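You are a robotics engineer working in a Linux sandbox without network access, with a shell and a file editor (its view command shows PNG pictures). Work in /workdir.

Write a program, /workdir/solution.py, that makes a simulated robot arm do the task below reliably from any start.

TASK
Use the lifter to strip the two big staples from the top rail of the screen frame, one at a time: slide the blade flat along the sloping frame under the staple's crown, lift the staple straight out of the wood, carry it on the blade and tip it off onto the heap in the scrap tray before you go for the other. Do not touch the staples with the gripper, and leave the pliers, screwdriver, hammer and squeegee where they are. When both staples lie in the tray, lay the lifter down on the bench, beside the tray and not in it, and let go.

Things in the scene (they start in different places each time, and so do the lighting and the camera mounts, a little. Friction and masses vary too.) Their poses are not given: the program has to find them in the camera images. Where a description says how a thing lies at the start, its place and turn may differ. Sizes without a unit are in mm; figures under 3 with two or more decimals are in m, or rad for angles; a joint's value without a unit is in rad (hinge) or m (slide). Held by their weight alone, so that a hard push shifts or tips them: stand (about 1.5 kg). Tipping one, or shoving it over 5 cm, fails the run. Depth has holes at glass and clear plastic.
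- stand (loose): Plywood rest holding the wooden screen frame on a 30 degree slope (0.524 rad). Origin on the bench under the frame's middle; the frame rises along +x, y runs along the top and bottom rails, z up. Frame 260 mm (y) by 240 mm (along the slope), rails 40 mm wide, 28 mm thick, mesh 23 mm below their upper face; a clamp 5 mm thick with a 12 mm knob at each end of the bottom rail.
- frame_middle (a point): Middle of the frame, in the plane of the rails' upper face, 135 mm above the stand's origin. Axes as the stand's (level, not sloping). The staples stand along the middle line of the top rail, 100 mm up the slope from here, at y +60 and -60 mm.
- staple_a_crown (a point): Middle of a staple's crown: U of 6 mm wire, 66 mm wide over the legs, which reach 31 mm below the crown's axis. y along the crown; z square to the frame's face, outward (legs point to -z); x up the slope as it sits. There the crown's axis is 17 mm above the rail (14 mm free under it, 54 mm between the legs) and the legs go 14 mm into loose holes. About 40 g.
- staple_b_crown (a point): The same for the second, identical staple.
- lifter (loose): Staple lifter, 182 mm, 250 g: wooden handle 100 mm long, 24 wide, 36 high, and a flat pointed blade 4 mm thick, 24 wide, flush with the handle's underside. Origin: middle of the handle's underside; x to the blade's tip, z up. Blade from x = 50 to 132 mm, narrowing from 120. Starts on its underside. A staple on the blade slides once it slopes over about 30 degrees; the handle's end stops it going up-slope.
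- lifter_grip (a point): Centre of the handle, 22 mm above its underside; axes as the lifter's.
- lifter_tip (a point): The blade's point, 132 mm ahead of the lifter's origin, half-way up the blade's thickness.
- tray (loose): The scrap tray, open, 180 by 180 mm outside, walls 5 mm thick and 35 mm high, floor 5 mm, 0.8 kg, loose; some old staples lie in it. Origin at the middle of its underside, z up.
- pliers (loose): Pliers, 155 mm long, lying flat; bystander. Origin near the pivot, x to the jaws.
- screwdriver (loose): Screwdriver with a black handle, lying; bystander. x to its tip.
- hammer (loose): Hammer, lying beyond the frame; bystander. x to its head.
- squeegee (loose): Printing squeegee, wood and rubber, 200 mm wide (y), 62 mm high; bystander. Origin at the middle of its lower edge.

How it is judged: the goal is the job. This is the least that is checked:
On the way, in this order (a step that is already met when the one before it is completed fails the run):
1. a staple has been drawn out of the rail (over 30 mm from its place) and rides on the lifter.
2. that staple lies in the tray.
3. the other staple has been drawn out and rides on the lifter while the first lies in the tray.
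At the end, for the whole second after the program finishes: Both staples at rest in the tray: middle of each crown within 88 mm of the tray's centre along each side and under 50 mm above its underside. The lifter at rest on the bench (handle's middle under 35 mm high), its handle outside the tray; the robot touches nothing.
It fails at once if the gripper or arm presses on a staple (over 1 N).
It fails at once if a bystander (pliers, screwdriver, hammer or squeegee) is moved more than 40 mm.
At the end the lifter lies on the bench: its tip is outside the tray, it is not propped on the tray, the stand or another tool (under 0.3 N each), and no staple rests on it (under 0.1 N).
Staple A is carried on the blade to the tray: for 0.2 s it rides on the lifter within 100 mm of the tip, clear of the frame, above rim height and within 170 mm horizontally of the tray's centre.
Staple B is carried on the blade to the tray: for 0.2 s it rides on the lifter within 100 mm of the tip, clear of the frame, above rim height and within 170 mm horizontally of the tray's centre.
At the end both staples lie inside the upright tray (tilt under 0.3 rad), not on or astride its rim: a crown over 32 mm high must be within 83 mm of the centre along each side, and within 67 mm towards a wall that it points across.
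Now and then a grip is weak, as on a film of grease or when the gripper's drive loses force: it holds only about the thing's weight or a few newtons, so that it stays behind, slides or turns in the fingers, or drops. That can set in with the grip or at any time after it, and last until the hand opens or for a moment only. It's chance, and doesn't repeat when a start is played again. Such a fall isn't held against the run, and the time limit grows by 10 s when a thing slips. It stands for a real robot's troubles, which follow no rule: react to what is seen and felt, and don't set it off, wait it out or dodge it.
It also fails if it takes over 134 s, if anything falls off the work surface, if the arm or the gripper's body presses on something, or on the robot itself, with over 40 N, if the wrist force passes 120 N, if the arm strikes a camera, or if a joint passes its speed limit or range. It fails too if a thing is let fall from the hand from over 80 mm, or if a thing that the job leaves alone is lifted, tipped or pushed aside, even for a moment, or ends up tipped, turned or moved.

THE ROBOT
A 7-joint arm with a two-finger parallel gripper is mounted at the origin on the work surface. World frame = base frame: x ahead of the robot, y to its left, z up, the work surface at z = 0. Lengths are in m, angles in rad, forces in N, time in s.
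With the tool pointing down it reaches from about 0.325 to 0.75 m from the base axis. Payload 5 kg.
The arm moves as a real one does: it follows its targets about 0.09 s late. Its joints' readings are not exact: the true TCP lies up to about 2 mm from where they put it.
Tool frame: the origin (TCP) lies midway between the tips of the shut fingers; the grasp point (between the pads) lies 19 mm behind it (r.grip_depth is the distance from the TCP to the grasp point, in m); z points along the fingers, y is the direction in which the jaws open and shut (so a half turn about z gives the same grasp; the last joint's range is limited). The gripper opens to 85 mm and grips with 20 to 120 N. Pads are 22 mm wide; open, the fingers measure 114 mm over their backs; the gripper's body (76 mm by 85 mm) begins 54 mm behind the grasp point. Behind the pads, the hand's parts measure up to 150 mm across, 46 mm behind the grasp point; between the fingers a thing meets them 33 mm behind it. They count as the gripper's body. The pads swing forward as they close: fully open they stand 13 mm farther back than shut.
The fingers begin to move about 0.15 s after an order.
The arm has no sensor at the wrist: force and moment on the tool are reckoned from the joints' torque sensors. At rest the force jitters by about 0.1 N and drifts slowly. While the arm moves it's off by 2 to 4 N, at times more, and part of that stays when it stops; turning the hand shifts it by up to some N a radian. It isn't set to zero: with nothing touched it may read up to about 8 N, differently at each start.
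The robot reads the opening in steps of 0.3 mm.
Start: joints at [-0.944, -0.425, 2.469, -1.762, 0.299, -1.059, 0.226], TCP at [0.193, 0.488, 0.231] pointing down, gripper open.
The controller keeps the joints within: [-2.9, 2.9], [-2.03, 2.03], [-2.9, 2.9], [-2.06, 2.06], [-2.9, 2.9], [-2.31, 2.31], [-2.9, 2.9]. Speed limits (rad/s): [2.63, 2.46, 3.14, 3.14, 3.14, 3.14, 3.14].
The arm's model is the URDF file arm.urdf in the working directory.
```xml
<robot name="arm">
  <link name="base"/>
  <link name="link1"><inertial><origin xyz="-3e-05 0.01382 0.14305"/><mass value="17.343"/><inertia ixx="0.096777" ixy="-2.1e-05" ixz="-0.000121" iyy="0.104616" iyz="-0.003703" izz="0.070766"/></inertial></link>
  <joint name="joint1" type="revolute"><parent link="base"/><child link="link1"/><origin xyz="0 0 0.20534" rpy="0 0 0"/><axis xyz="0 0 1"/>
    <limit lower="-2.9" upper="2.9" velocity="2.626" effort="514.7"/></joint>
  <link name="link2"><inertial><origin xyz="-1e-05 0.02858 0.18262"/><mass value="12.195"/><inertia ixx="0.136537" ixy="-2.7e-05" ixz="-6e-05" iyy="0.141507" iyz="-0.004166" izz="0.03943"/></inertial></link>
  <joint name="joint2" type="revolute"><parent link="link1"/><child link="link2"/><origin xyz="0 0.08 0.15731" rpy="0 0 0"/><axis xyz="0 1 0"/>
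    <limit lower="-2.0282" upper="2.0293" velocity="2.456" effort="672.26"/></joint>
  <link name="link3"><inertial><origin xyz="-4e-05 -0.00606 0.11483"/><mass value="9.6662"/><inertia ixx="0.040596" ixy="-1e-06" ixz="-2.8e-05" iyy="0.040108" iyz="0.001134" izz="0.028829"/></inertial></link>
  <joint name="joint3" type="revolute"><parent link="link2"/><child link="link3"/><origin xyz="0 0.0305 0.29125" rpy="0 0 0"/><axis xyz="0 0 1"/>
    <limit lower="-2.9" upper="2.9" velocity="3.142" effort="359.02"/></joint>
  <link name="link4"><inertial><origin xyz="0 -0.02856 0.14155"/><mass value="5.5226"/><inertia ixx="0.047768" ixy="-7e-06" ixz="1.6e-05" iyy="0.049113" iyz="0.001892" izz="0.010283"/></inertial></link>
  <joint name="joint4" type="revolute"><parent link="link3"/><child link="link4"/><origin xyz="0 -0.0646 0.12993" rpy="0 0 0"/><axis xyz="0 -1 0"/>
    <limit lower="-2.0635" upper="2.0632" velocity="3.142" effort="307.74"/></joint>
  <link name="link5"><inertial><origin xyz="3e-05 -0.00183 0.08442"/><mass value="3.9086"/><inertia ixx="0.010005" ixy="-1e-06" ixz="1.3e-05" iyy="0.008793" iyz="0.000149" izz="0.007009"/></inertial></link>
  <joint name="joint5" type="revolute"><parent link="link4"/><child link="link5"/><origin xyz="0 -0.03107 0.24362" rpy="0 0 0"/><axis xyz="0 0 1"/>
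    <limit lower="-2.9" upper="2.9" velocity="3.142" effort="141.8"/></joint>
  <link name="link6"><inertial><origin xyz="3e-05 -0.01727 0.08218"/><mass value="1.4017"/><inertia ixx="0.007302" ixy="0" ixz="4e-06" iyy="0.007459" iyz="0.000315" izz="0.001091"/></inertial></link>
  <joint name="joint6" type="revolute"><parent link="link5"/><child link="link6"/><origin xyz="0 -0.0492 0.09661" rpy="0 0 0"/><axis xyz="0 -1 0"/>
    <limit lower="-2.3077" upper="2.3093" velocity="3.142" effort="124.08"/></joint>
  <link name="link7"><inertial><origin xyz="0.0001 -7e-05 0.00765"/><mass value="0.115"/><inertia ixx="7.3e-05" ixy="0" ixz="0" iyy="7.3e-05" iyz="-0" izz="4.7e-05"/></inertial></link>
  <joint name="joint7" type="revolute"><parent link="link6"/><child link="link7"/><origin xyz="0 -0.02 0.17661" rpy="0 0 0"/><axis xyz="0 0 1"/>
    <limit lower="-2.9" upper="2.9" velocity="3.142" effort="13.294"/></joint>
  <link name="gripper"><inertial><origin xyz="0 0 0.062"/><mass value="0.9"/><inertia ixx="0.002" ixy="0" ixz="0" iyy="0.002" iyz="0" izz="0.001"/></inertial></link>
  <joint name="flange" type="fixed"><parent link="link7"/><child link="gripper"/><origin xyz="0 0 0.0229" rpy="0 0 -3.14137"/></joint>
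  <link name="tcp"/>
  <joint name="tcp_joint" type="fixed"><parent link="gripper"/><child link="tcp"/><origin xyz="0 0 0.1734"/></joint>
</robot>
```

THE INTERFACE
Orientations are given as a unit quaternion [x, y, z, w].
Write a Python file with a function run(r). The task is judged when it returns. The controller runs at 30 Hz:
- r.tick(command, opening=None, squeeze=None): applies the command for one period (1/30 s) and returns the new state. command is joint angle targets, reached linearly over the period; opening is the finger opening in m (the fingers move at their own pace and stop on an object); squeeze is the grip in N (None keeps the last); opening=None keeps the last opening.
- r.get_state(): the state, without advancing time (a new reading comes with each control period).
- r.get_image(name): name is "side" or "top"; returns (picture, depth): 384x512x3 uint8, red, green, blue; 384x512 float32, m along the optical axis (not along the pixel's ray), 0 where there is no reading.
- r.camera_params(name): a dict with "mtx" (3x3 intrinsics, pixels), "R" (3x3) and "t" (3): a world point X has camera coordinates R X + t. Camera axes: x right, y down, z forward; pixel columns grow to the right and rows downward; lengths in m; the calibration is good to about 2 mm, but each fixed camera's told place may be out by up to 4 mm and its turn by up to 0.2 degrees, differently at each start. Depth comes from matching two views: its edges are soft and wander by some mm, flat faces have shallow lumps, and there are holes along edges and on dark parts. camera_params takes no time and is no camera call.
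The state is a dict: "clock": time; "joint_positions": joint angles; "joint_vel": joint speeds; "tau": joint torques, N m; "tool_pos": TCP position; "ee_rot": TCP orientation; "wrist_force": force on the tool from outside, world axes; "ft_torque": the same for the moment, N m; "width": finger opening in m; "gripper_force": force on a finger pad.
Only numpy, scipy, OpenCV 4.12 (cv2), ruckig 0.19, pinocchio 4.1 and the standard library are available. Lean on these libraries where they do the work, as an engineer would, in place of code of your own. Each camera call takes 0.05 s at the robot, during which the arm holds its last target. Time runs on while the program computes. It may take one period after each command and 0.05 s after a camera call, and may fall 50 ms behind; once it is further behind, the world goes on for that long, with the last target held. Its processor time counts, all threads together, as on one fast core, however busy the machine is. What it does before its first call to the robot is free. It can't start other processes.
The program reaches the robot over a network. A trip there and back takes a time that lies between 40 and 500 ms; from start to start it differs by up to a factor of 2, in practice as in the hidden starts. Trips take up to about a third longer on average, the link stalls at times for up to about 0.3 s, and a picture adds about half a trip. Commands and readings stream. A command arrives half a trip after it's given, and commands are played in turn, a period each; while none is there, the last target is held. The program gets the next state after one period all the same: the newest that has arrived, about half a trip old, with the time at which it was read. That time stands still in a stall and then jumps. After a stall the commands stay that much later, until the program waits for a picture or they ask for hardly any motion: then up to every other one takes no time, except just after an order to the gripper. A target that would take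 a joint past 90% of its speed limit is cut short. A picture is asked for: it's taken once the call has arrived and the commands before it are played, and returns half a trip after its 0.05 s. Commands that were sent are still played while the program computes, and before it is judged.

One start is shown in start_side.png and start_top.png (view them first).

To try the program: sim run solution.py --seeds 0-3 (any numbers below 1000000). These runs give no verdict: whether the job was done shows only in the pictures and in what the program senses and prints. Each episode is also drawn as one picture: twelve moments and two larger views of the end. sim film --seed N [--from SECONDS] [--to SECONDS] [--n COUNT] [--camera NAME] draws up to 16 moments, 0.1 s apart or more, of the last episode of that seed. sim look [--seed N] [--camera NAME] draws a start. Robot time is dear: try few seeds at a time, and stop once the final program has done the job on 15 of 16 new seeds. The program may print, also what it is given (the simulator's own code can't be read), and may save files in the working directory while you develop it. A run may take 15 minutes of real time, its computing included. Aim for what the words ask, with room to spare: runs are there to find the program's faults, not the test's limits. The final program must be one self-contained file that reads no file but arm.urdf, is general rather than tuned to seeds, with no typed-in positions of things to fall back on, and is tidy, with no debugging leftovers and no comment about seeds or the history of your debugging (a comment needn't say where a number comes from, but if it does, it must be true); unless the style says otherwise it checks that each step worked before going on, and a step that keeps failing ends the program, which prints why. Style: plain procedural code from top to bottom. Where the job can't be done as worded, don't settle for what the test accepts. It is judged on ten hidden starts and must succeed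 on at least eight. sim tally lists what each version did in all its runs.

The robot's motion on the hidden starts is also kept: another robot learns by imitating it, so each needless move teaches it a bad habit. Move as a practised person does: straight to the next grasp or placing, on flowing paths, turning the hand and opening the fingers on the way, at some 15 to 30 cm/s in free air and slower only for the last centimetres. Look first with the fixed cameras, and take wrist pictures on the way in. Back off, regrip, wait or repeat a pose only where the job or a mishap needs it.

View /workdir/start_side.png

View /workdir/start_top.png

```bash
cd /workdir; ls -la; sim --help; cat arm.urdf | head -5; nproc; python3 -c "import cv2,scipy,numpy,pinocchio,ruckig;print(numpy.__version__)"; python3 -c "import matplotlib"
```

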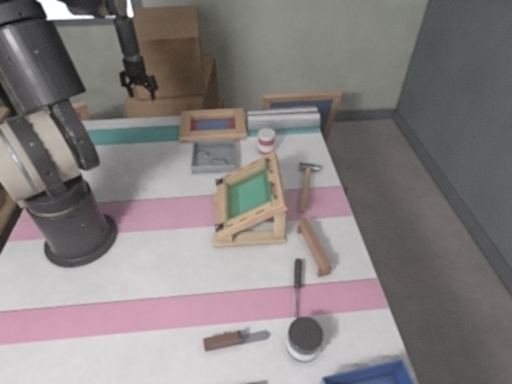

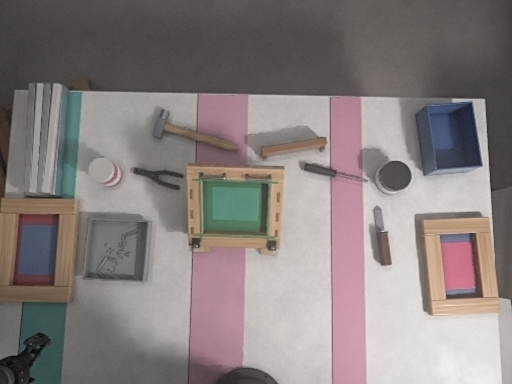

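```text
total 480
drwxr-xr-x  3 agent agent   4096 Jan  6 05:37 .
drwxr-xr-x 23 root  root    4096 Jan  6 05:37 ..
-rw-r--r--  1 agent agent   3500 Jan  1  1970 arm.urdf
drwxr-xr-x  2 agent agent   4096 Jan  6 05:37 pics
-rw-r--r--  1 agent agent 236493 Jan  1  1970 start_side.png
-rw-r--r--  1 agent agent 236190 Jan  1  1970 start_top.png
usage: sim [-h] {run,look,film,tally} ...

positional arguments:
  {run,look,film,tally}

options:
  -h, --help            show this help message and exit
<robot name="arm">
  <link name="base"/>
  <link name="link1"><inertial><origin xyz="-3e-05 0.01382 0.14305"/><mass value="17.343"/><inertia ixx="0.096777" ixy="-2.1e-05" ixz="-0.000121" iyy="0.104616" iyz="-0.003703" izz="0.070766"/></inertial></link>
  <joint name="joint1" type="revolute"><parent link="base"/><child link="link1"/><origin xyz="0 0 0.20534" rpy="0 0 0"/><axis xyz="0 0 1"/>
    <limit lower="-2.9" upper="2.9" velocity="2.626" effort="514.7"/></joint>
4
2.3.5
Traceback (most recent call last):
  File "<string>", line 1, in <module>
    import matplotlib
ModuleNotFoundError: No module named 'matplotlib'
```

```bash
cd /workdir; for c in run look film tally; do sim $c --help; done; ls pics
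mkdir -p d; cat > grab.py <<'E'
import numpy as np, pickle, time, os
def run(r):
    out={}
    s=r.get_state(); print(s, r.grip_depth, [a for a in dir(r) if a[0]!='_'])
    for n in ('top','side'):
        out[n]=[r.get_image(n) for i in range(3)]
        out[n+'_p']=r.camera_params(n)
        print(r.get_state()['clock'])
    print(out['top_p'],out['side_p'])
    out['s']=s
    k=0
    while os.path.exists(f'd/g{k}.pkl'): k+=1
    pickle.dump(out,open(f'd/g{time.time_ns()}.pkl','wb'))
E
sim run grab.py --seeds 0-0; ls d
```

```text
usage: sim run [-h] [--seeds SEEDS] [--film] program

positional arguments:
  program

options:
  -h, --help     show this help message and exit
  --seeds SEEDS
  --film
usage: sim look [-h] [--seed SEED] [--camera CAMERA]

options:
  -h, --help       show this help message and exit
  --seed SEED
  --camera CAMERA
usage: sim film [-h] [--seed SEED] [--from START] [--to STOP] [--n N]
                [--camera CAMERA]

options:
  -h, --help       show this help message and exit
  --seed SEED
  --from START
  --to STOP
  --n N
  --camera CAMERA
usage: sim tally [-h] [program]

positional arguments:
  program

options:
  -h, --help  show this help message and exit
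seed 0: ran (4.78 s)
  peaks (forces smoothed over 0.04 s; joint_speed as a share of its limit): {'wrist_N': 0.03, 'joint_speed': 0.0}
  printed:
    {'clock': 0.0, 'joint_positions': array([-0.9443963 , -0.42488235,  2.46955362, -1.76270376,  0.29894802,
           -1.0587004 ,  0.22580495]), 'joint_vel': array([-0.00102505, -0.00040506, -0.00117537,  0.00029895,  0.00031631,
            0.000754  ,  0.00020972]), 'tau': array([  0.60953958,  61.24517267, -10.92555705,  23.42138171,
            -1.03660268,  -0.50455254,  -0.08687407]), 'tool_pos': array([0.19312603, 0.48792231, 0.23116307]), 'ee_rot': array([ 8.27036287e-01,  5.62148486e-01, -1.76216155e-04,  1.69306852e-04]), 'wrist_force': array([ 1.63560392,  1.18051685, -1.8521371 ]), 'ft_torque': array([ 0.14636521, -0.35090491, -0.09471416]), 'gripper_force': 0.0, 'width': 0.085374} 0.0187 ['IKError', 'camera_params', 'get_image', 'get_state', 'grip_depth', 'tick']
    1.5667
    3.3083
    {'mtx': array([[423.65424301,   0.        , 256.19257678],
           [  0.        , 423.65424301, 193.29536014],
           [  0.        ,   0.        ,   1.        ]]), 'R': array([[-0.00590813, -0.99998042,  0.00206395],
           [-0.99141662,  0.00558793, -0.13062108],
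           [ 0.13060699, -0.00281796, -0.99143022]]), 't': array([-0.01573335,  0.62195496,  1.19547272])} {'mtx': array([[354.23785477,   0.        , 258.38565022],
           [  0.        , 354.23785477, 193.4957367 ],
           [  0.        ,   0.        ,   1.        ]]), 'R': array([[ 0.99580231, -0.09123956,  0.00728646],
           [-0.05880571, -0.69875064, -0.7129442 ],
           [ 0.07014013,  0.709523  , -0.70118291]]), 't': array([-0.61227327,  0.12033332,  1.20174821])}
1 run
g1799213882073179257.pkl
```

```bash
cd /workdir; sed -i 's/print(s, r.grip_depth.*$/pass/; /print(out/d; s/range(3)/range(2)/' grab.py; sim run grab.py --seeds 1-11 | grep -v peaks; ls d pics
cat > v.py <<'E'
import pickle,glob,cv2,numpy as np
G=[pickle.load(open(f,'rb')) for f in sorted(glob.glob('d/g*.pkl'))]
if __name__=='__main__':
  for n in ('top','side'):
    ims=[g[n][0][0][:,:,::-1] for g in G]
    cv2.imwrite(f'd/{n}.png',np.vstack([np.hstack(ims[i:i+3]) for i in range(0,12,3)]))
E
python3 v.py
```

View /workdir/d/top.png

View /workdir/d/side.png

```text
seed 1: ran (3.08 s)
  printed:
    0.7583
    1.65
seed 2: ran (2.88 s)
  printed:
    0.675
    1.4667
seed 3: ran (3.54 s)
  printed:
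    0.9417
    2.075
seed 4: ran (3.8 s)
  printed:
    1.0667
    2.3167
seed 5: ran (3.3 s)
  printed:
    0.85
    1.8333
seed 6: ran (3.91 s)
  printed:
    0.95
    2.4167
seed 7: ran (3.03 s)
  printed:
    0.75
    1.6
seed 8: ran (3.15 s)
  printed:
    0.7917
    1.725
seed 9: ran (3.02 s)
  printed:
    0.725
    1.5917
seed 10: ran (3.74 s)
  printed:
    0.9083
    2.2583
seed 11: ran (3.39 s)
  printed:
    0.8917
    1.9417
11 run
d:
g1799213882073179257.pkl
g1799213900043575586.pkl
g1799213900219289626.pkl
g1799213900486143650.pkl
g1799213900708742687.pkl
g1799213905203194439.pkl
g1799213905253532866.pkl
g1799213905501977791.pkl
g1799213905713951718.pkl
g1799213909447497326.pkl
g1799213909891734189.pkl
g1799213910014094072.pkl

pics:
```

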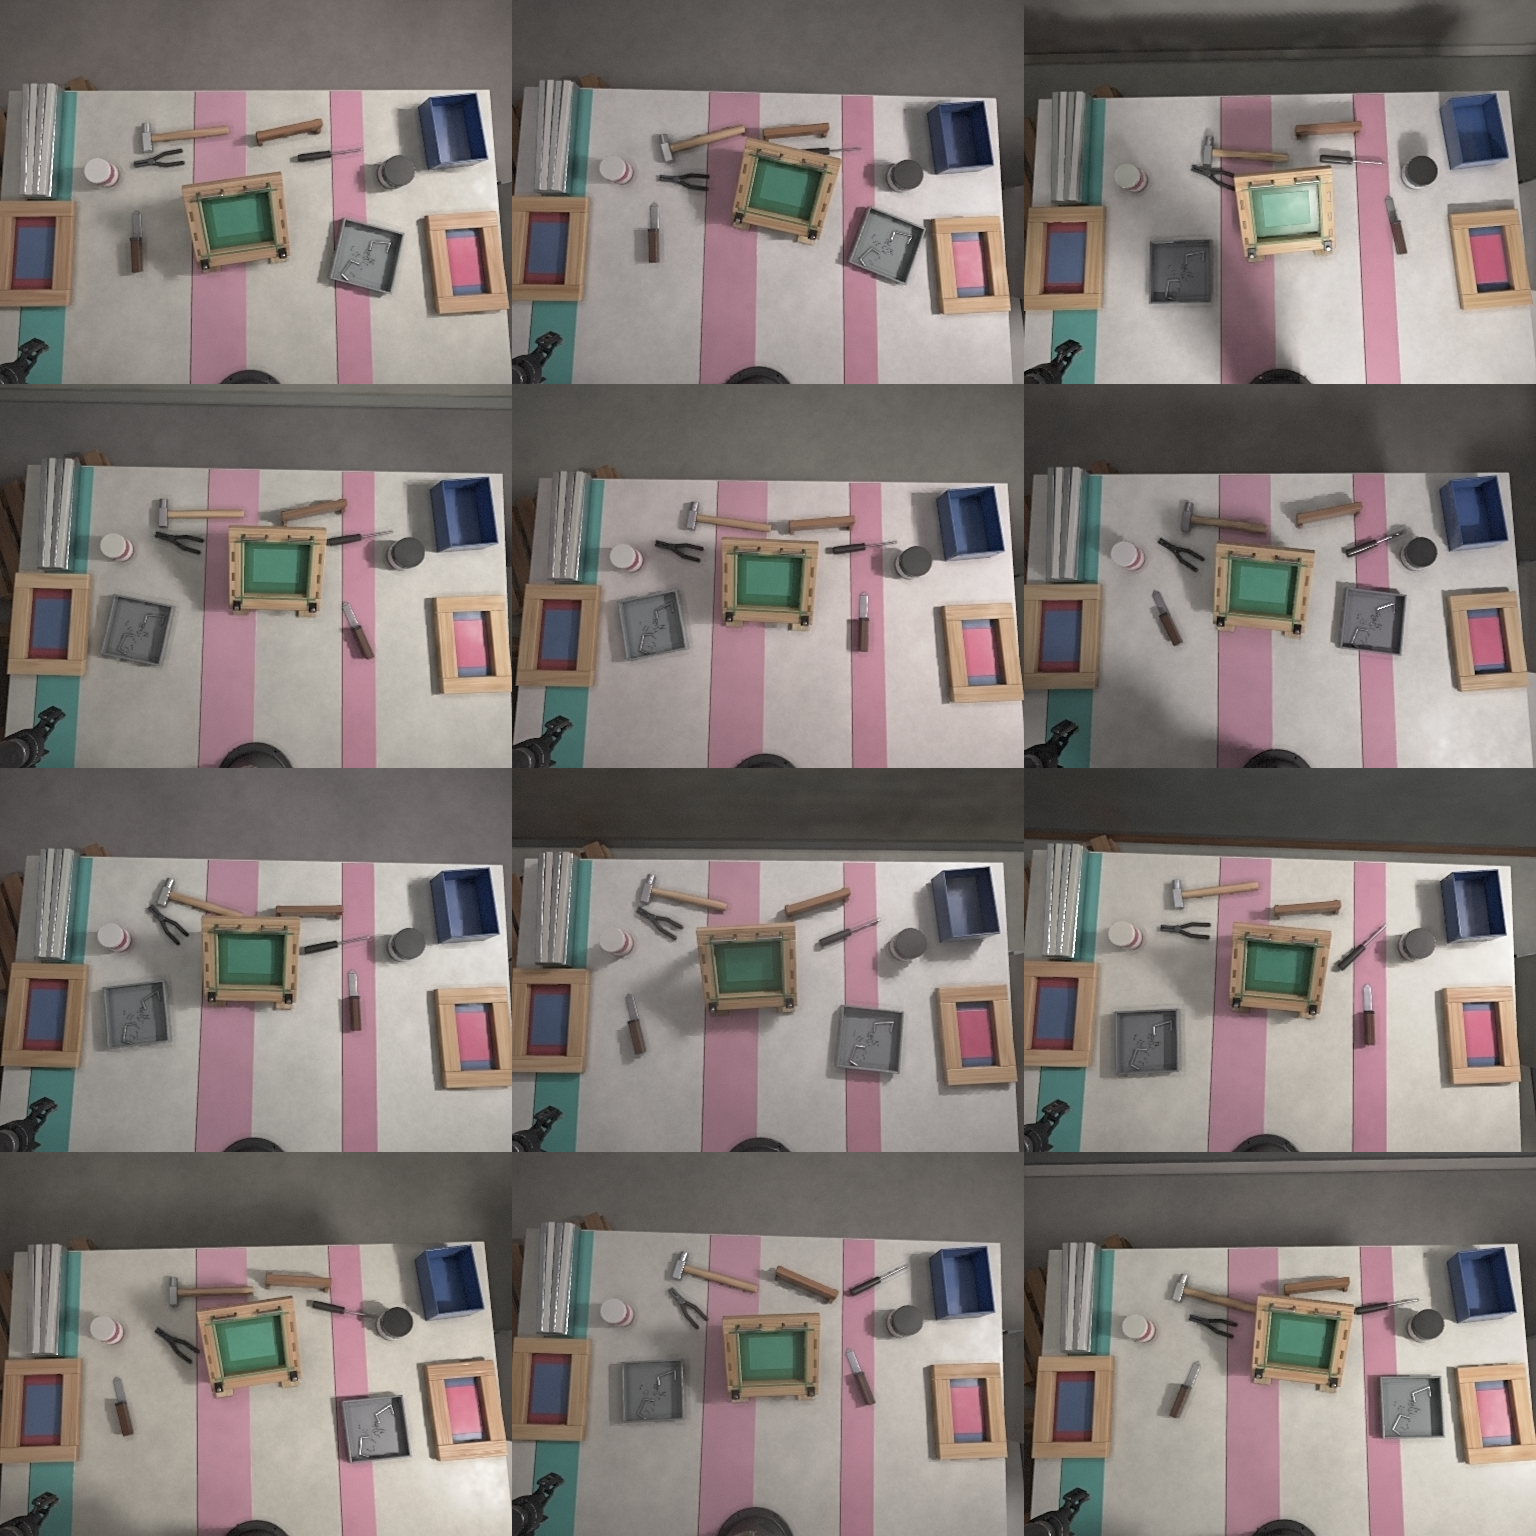

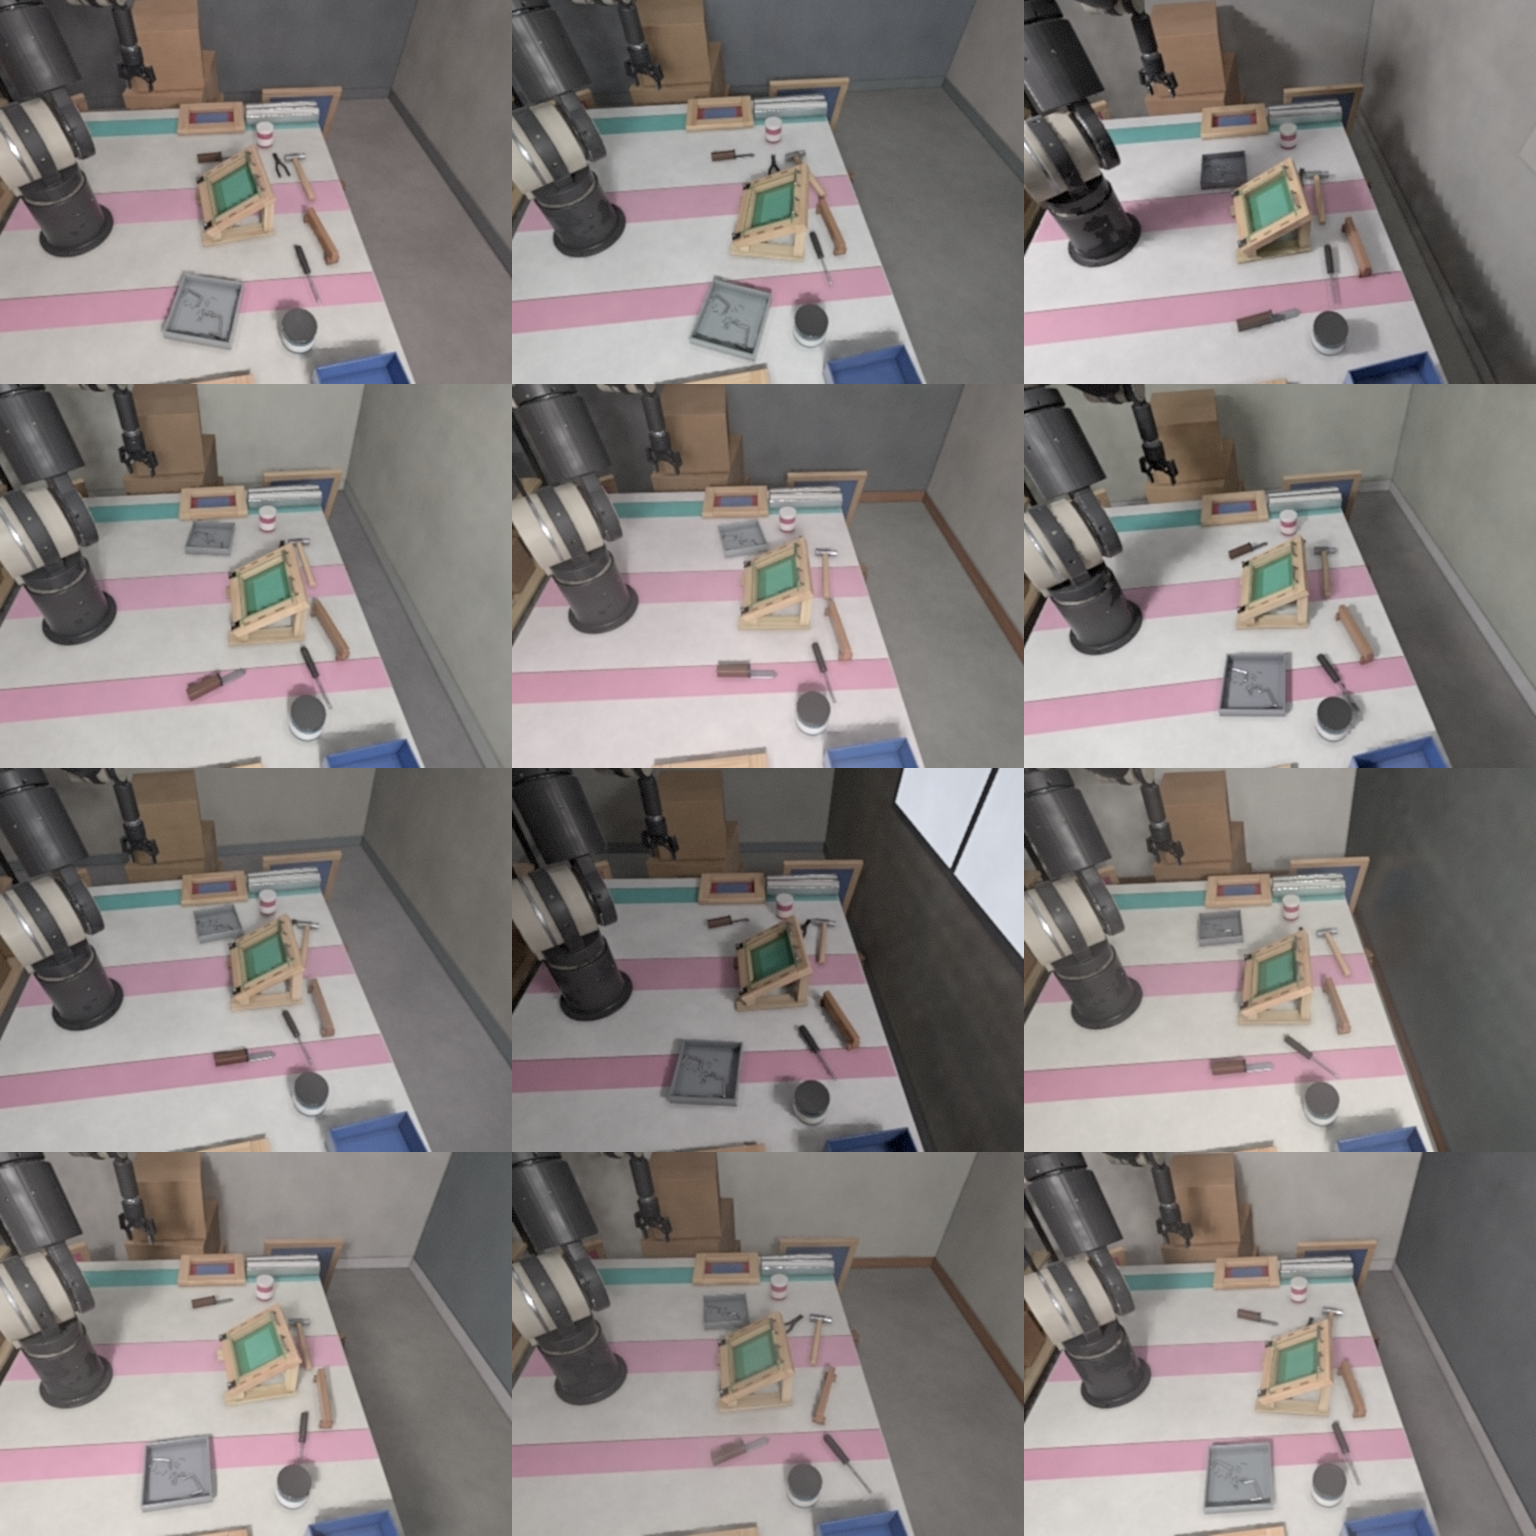

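```bash
cd /workdir; cat >> v.py <<'E'
def cloud(d,p):
    K,R,t=p['mtx'],p['R'],p['t']
    v,u=np.mgrid[:d.shape[0],:d.shape[1]]
    X=np.stack([(u-K[0,2])/K[0,0]*d,(v-K[1,2])/K[1,1]*d,d],-1)
    return (X-t)@R
E
cat > v2.py <<'E'
from v import *
rows=[]
for k in (0,7):
  g=G[k]
  for n,(a,b,c,e) in (('top',(100,320,90,430)),('side',(130,350,90,430))):
    im,d=g[n][0]; P=cloud(d,g[n+'_p'])
    h=cv2.applyColorMap(np.clip((P[...,2]+0.01)/0.07*255%256 if 1 else 0,0,255).astype(np.uint8),cv2.COLORMAP_TURBO); h[d==0]=0
    rows.append(cv2.resize(np.hstack([im[a:b,c:e,::-1],h[a:b,c:e]]),None,fx=2.5,fy=2.5,interpolation=cv2.INTER_NEAREST))
    m=(d>0)&(abs(P[...,2])<.012)&(P[...,0]>.2)&(P[...,0]<.8)&(abs(P[...,1])<.5)
    A=np.c_[P[m][:,:2]-[.5,0],np.ones(m.sum())]; c_=np.linalg.lstsq(A,P[m][:,2],rcond=None)[0]
    d2=g[n][1][1]; mm=m&(d2>0)
    print(n,c_,np.std(A@c_-P[m][:,2]),np.std((d-d2)[mm]), -g[n+'_p']['R'].T@g[n+'_p']['t'])
cv2.imwrite('d/a.png',np.vstack(rows[:2]));cv2.imwrite('d/b.png',np.vstack(rows[2:]))
E
python3 v2.py
```

View /workdir/d/a.png

View /workdir/d/b.png

```text
top [8.51996616e-05 2.48594338e-04 8.15149897e-03] 0.002472060549635729 0.003642773 [ 0.46038644 -0.01583969  1.26650068]
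side [-0.00080275  0.00182722 -0.00139803] 0.003884583554747228 0.0040889853 [ 0.53248865 -0.82444856  0.93289755]
top [ 0.00190118 -0.00278285 -0.0036782 ] 0.003917258531042698 0.004085513 [ 0.48295488 -0.02089433  1.28075235]
side [ 0.00331528 -0.00176016  0.00443767] 0.0030970993237519062 0.003953504 [ 0.53349725 -0.82427752  0.94483904]
```

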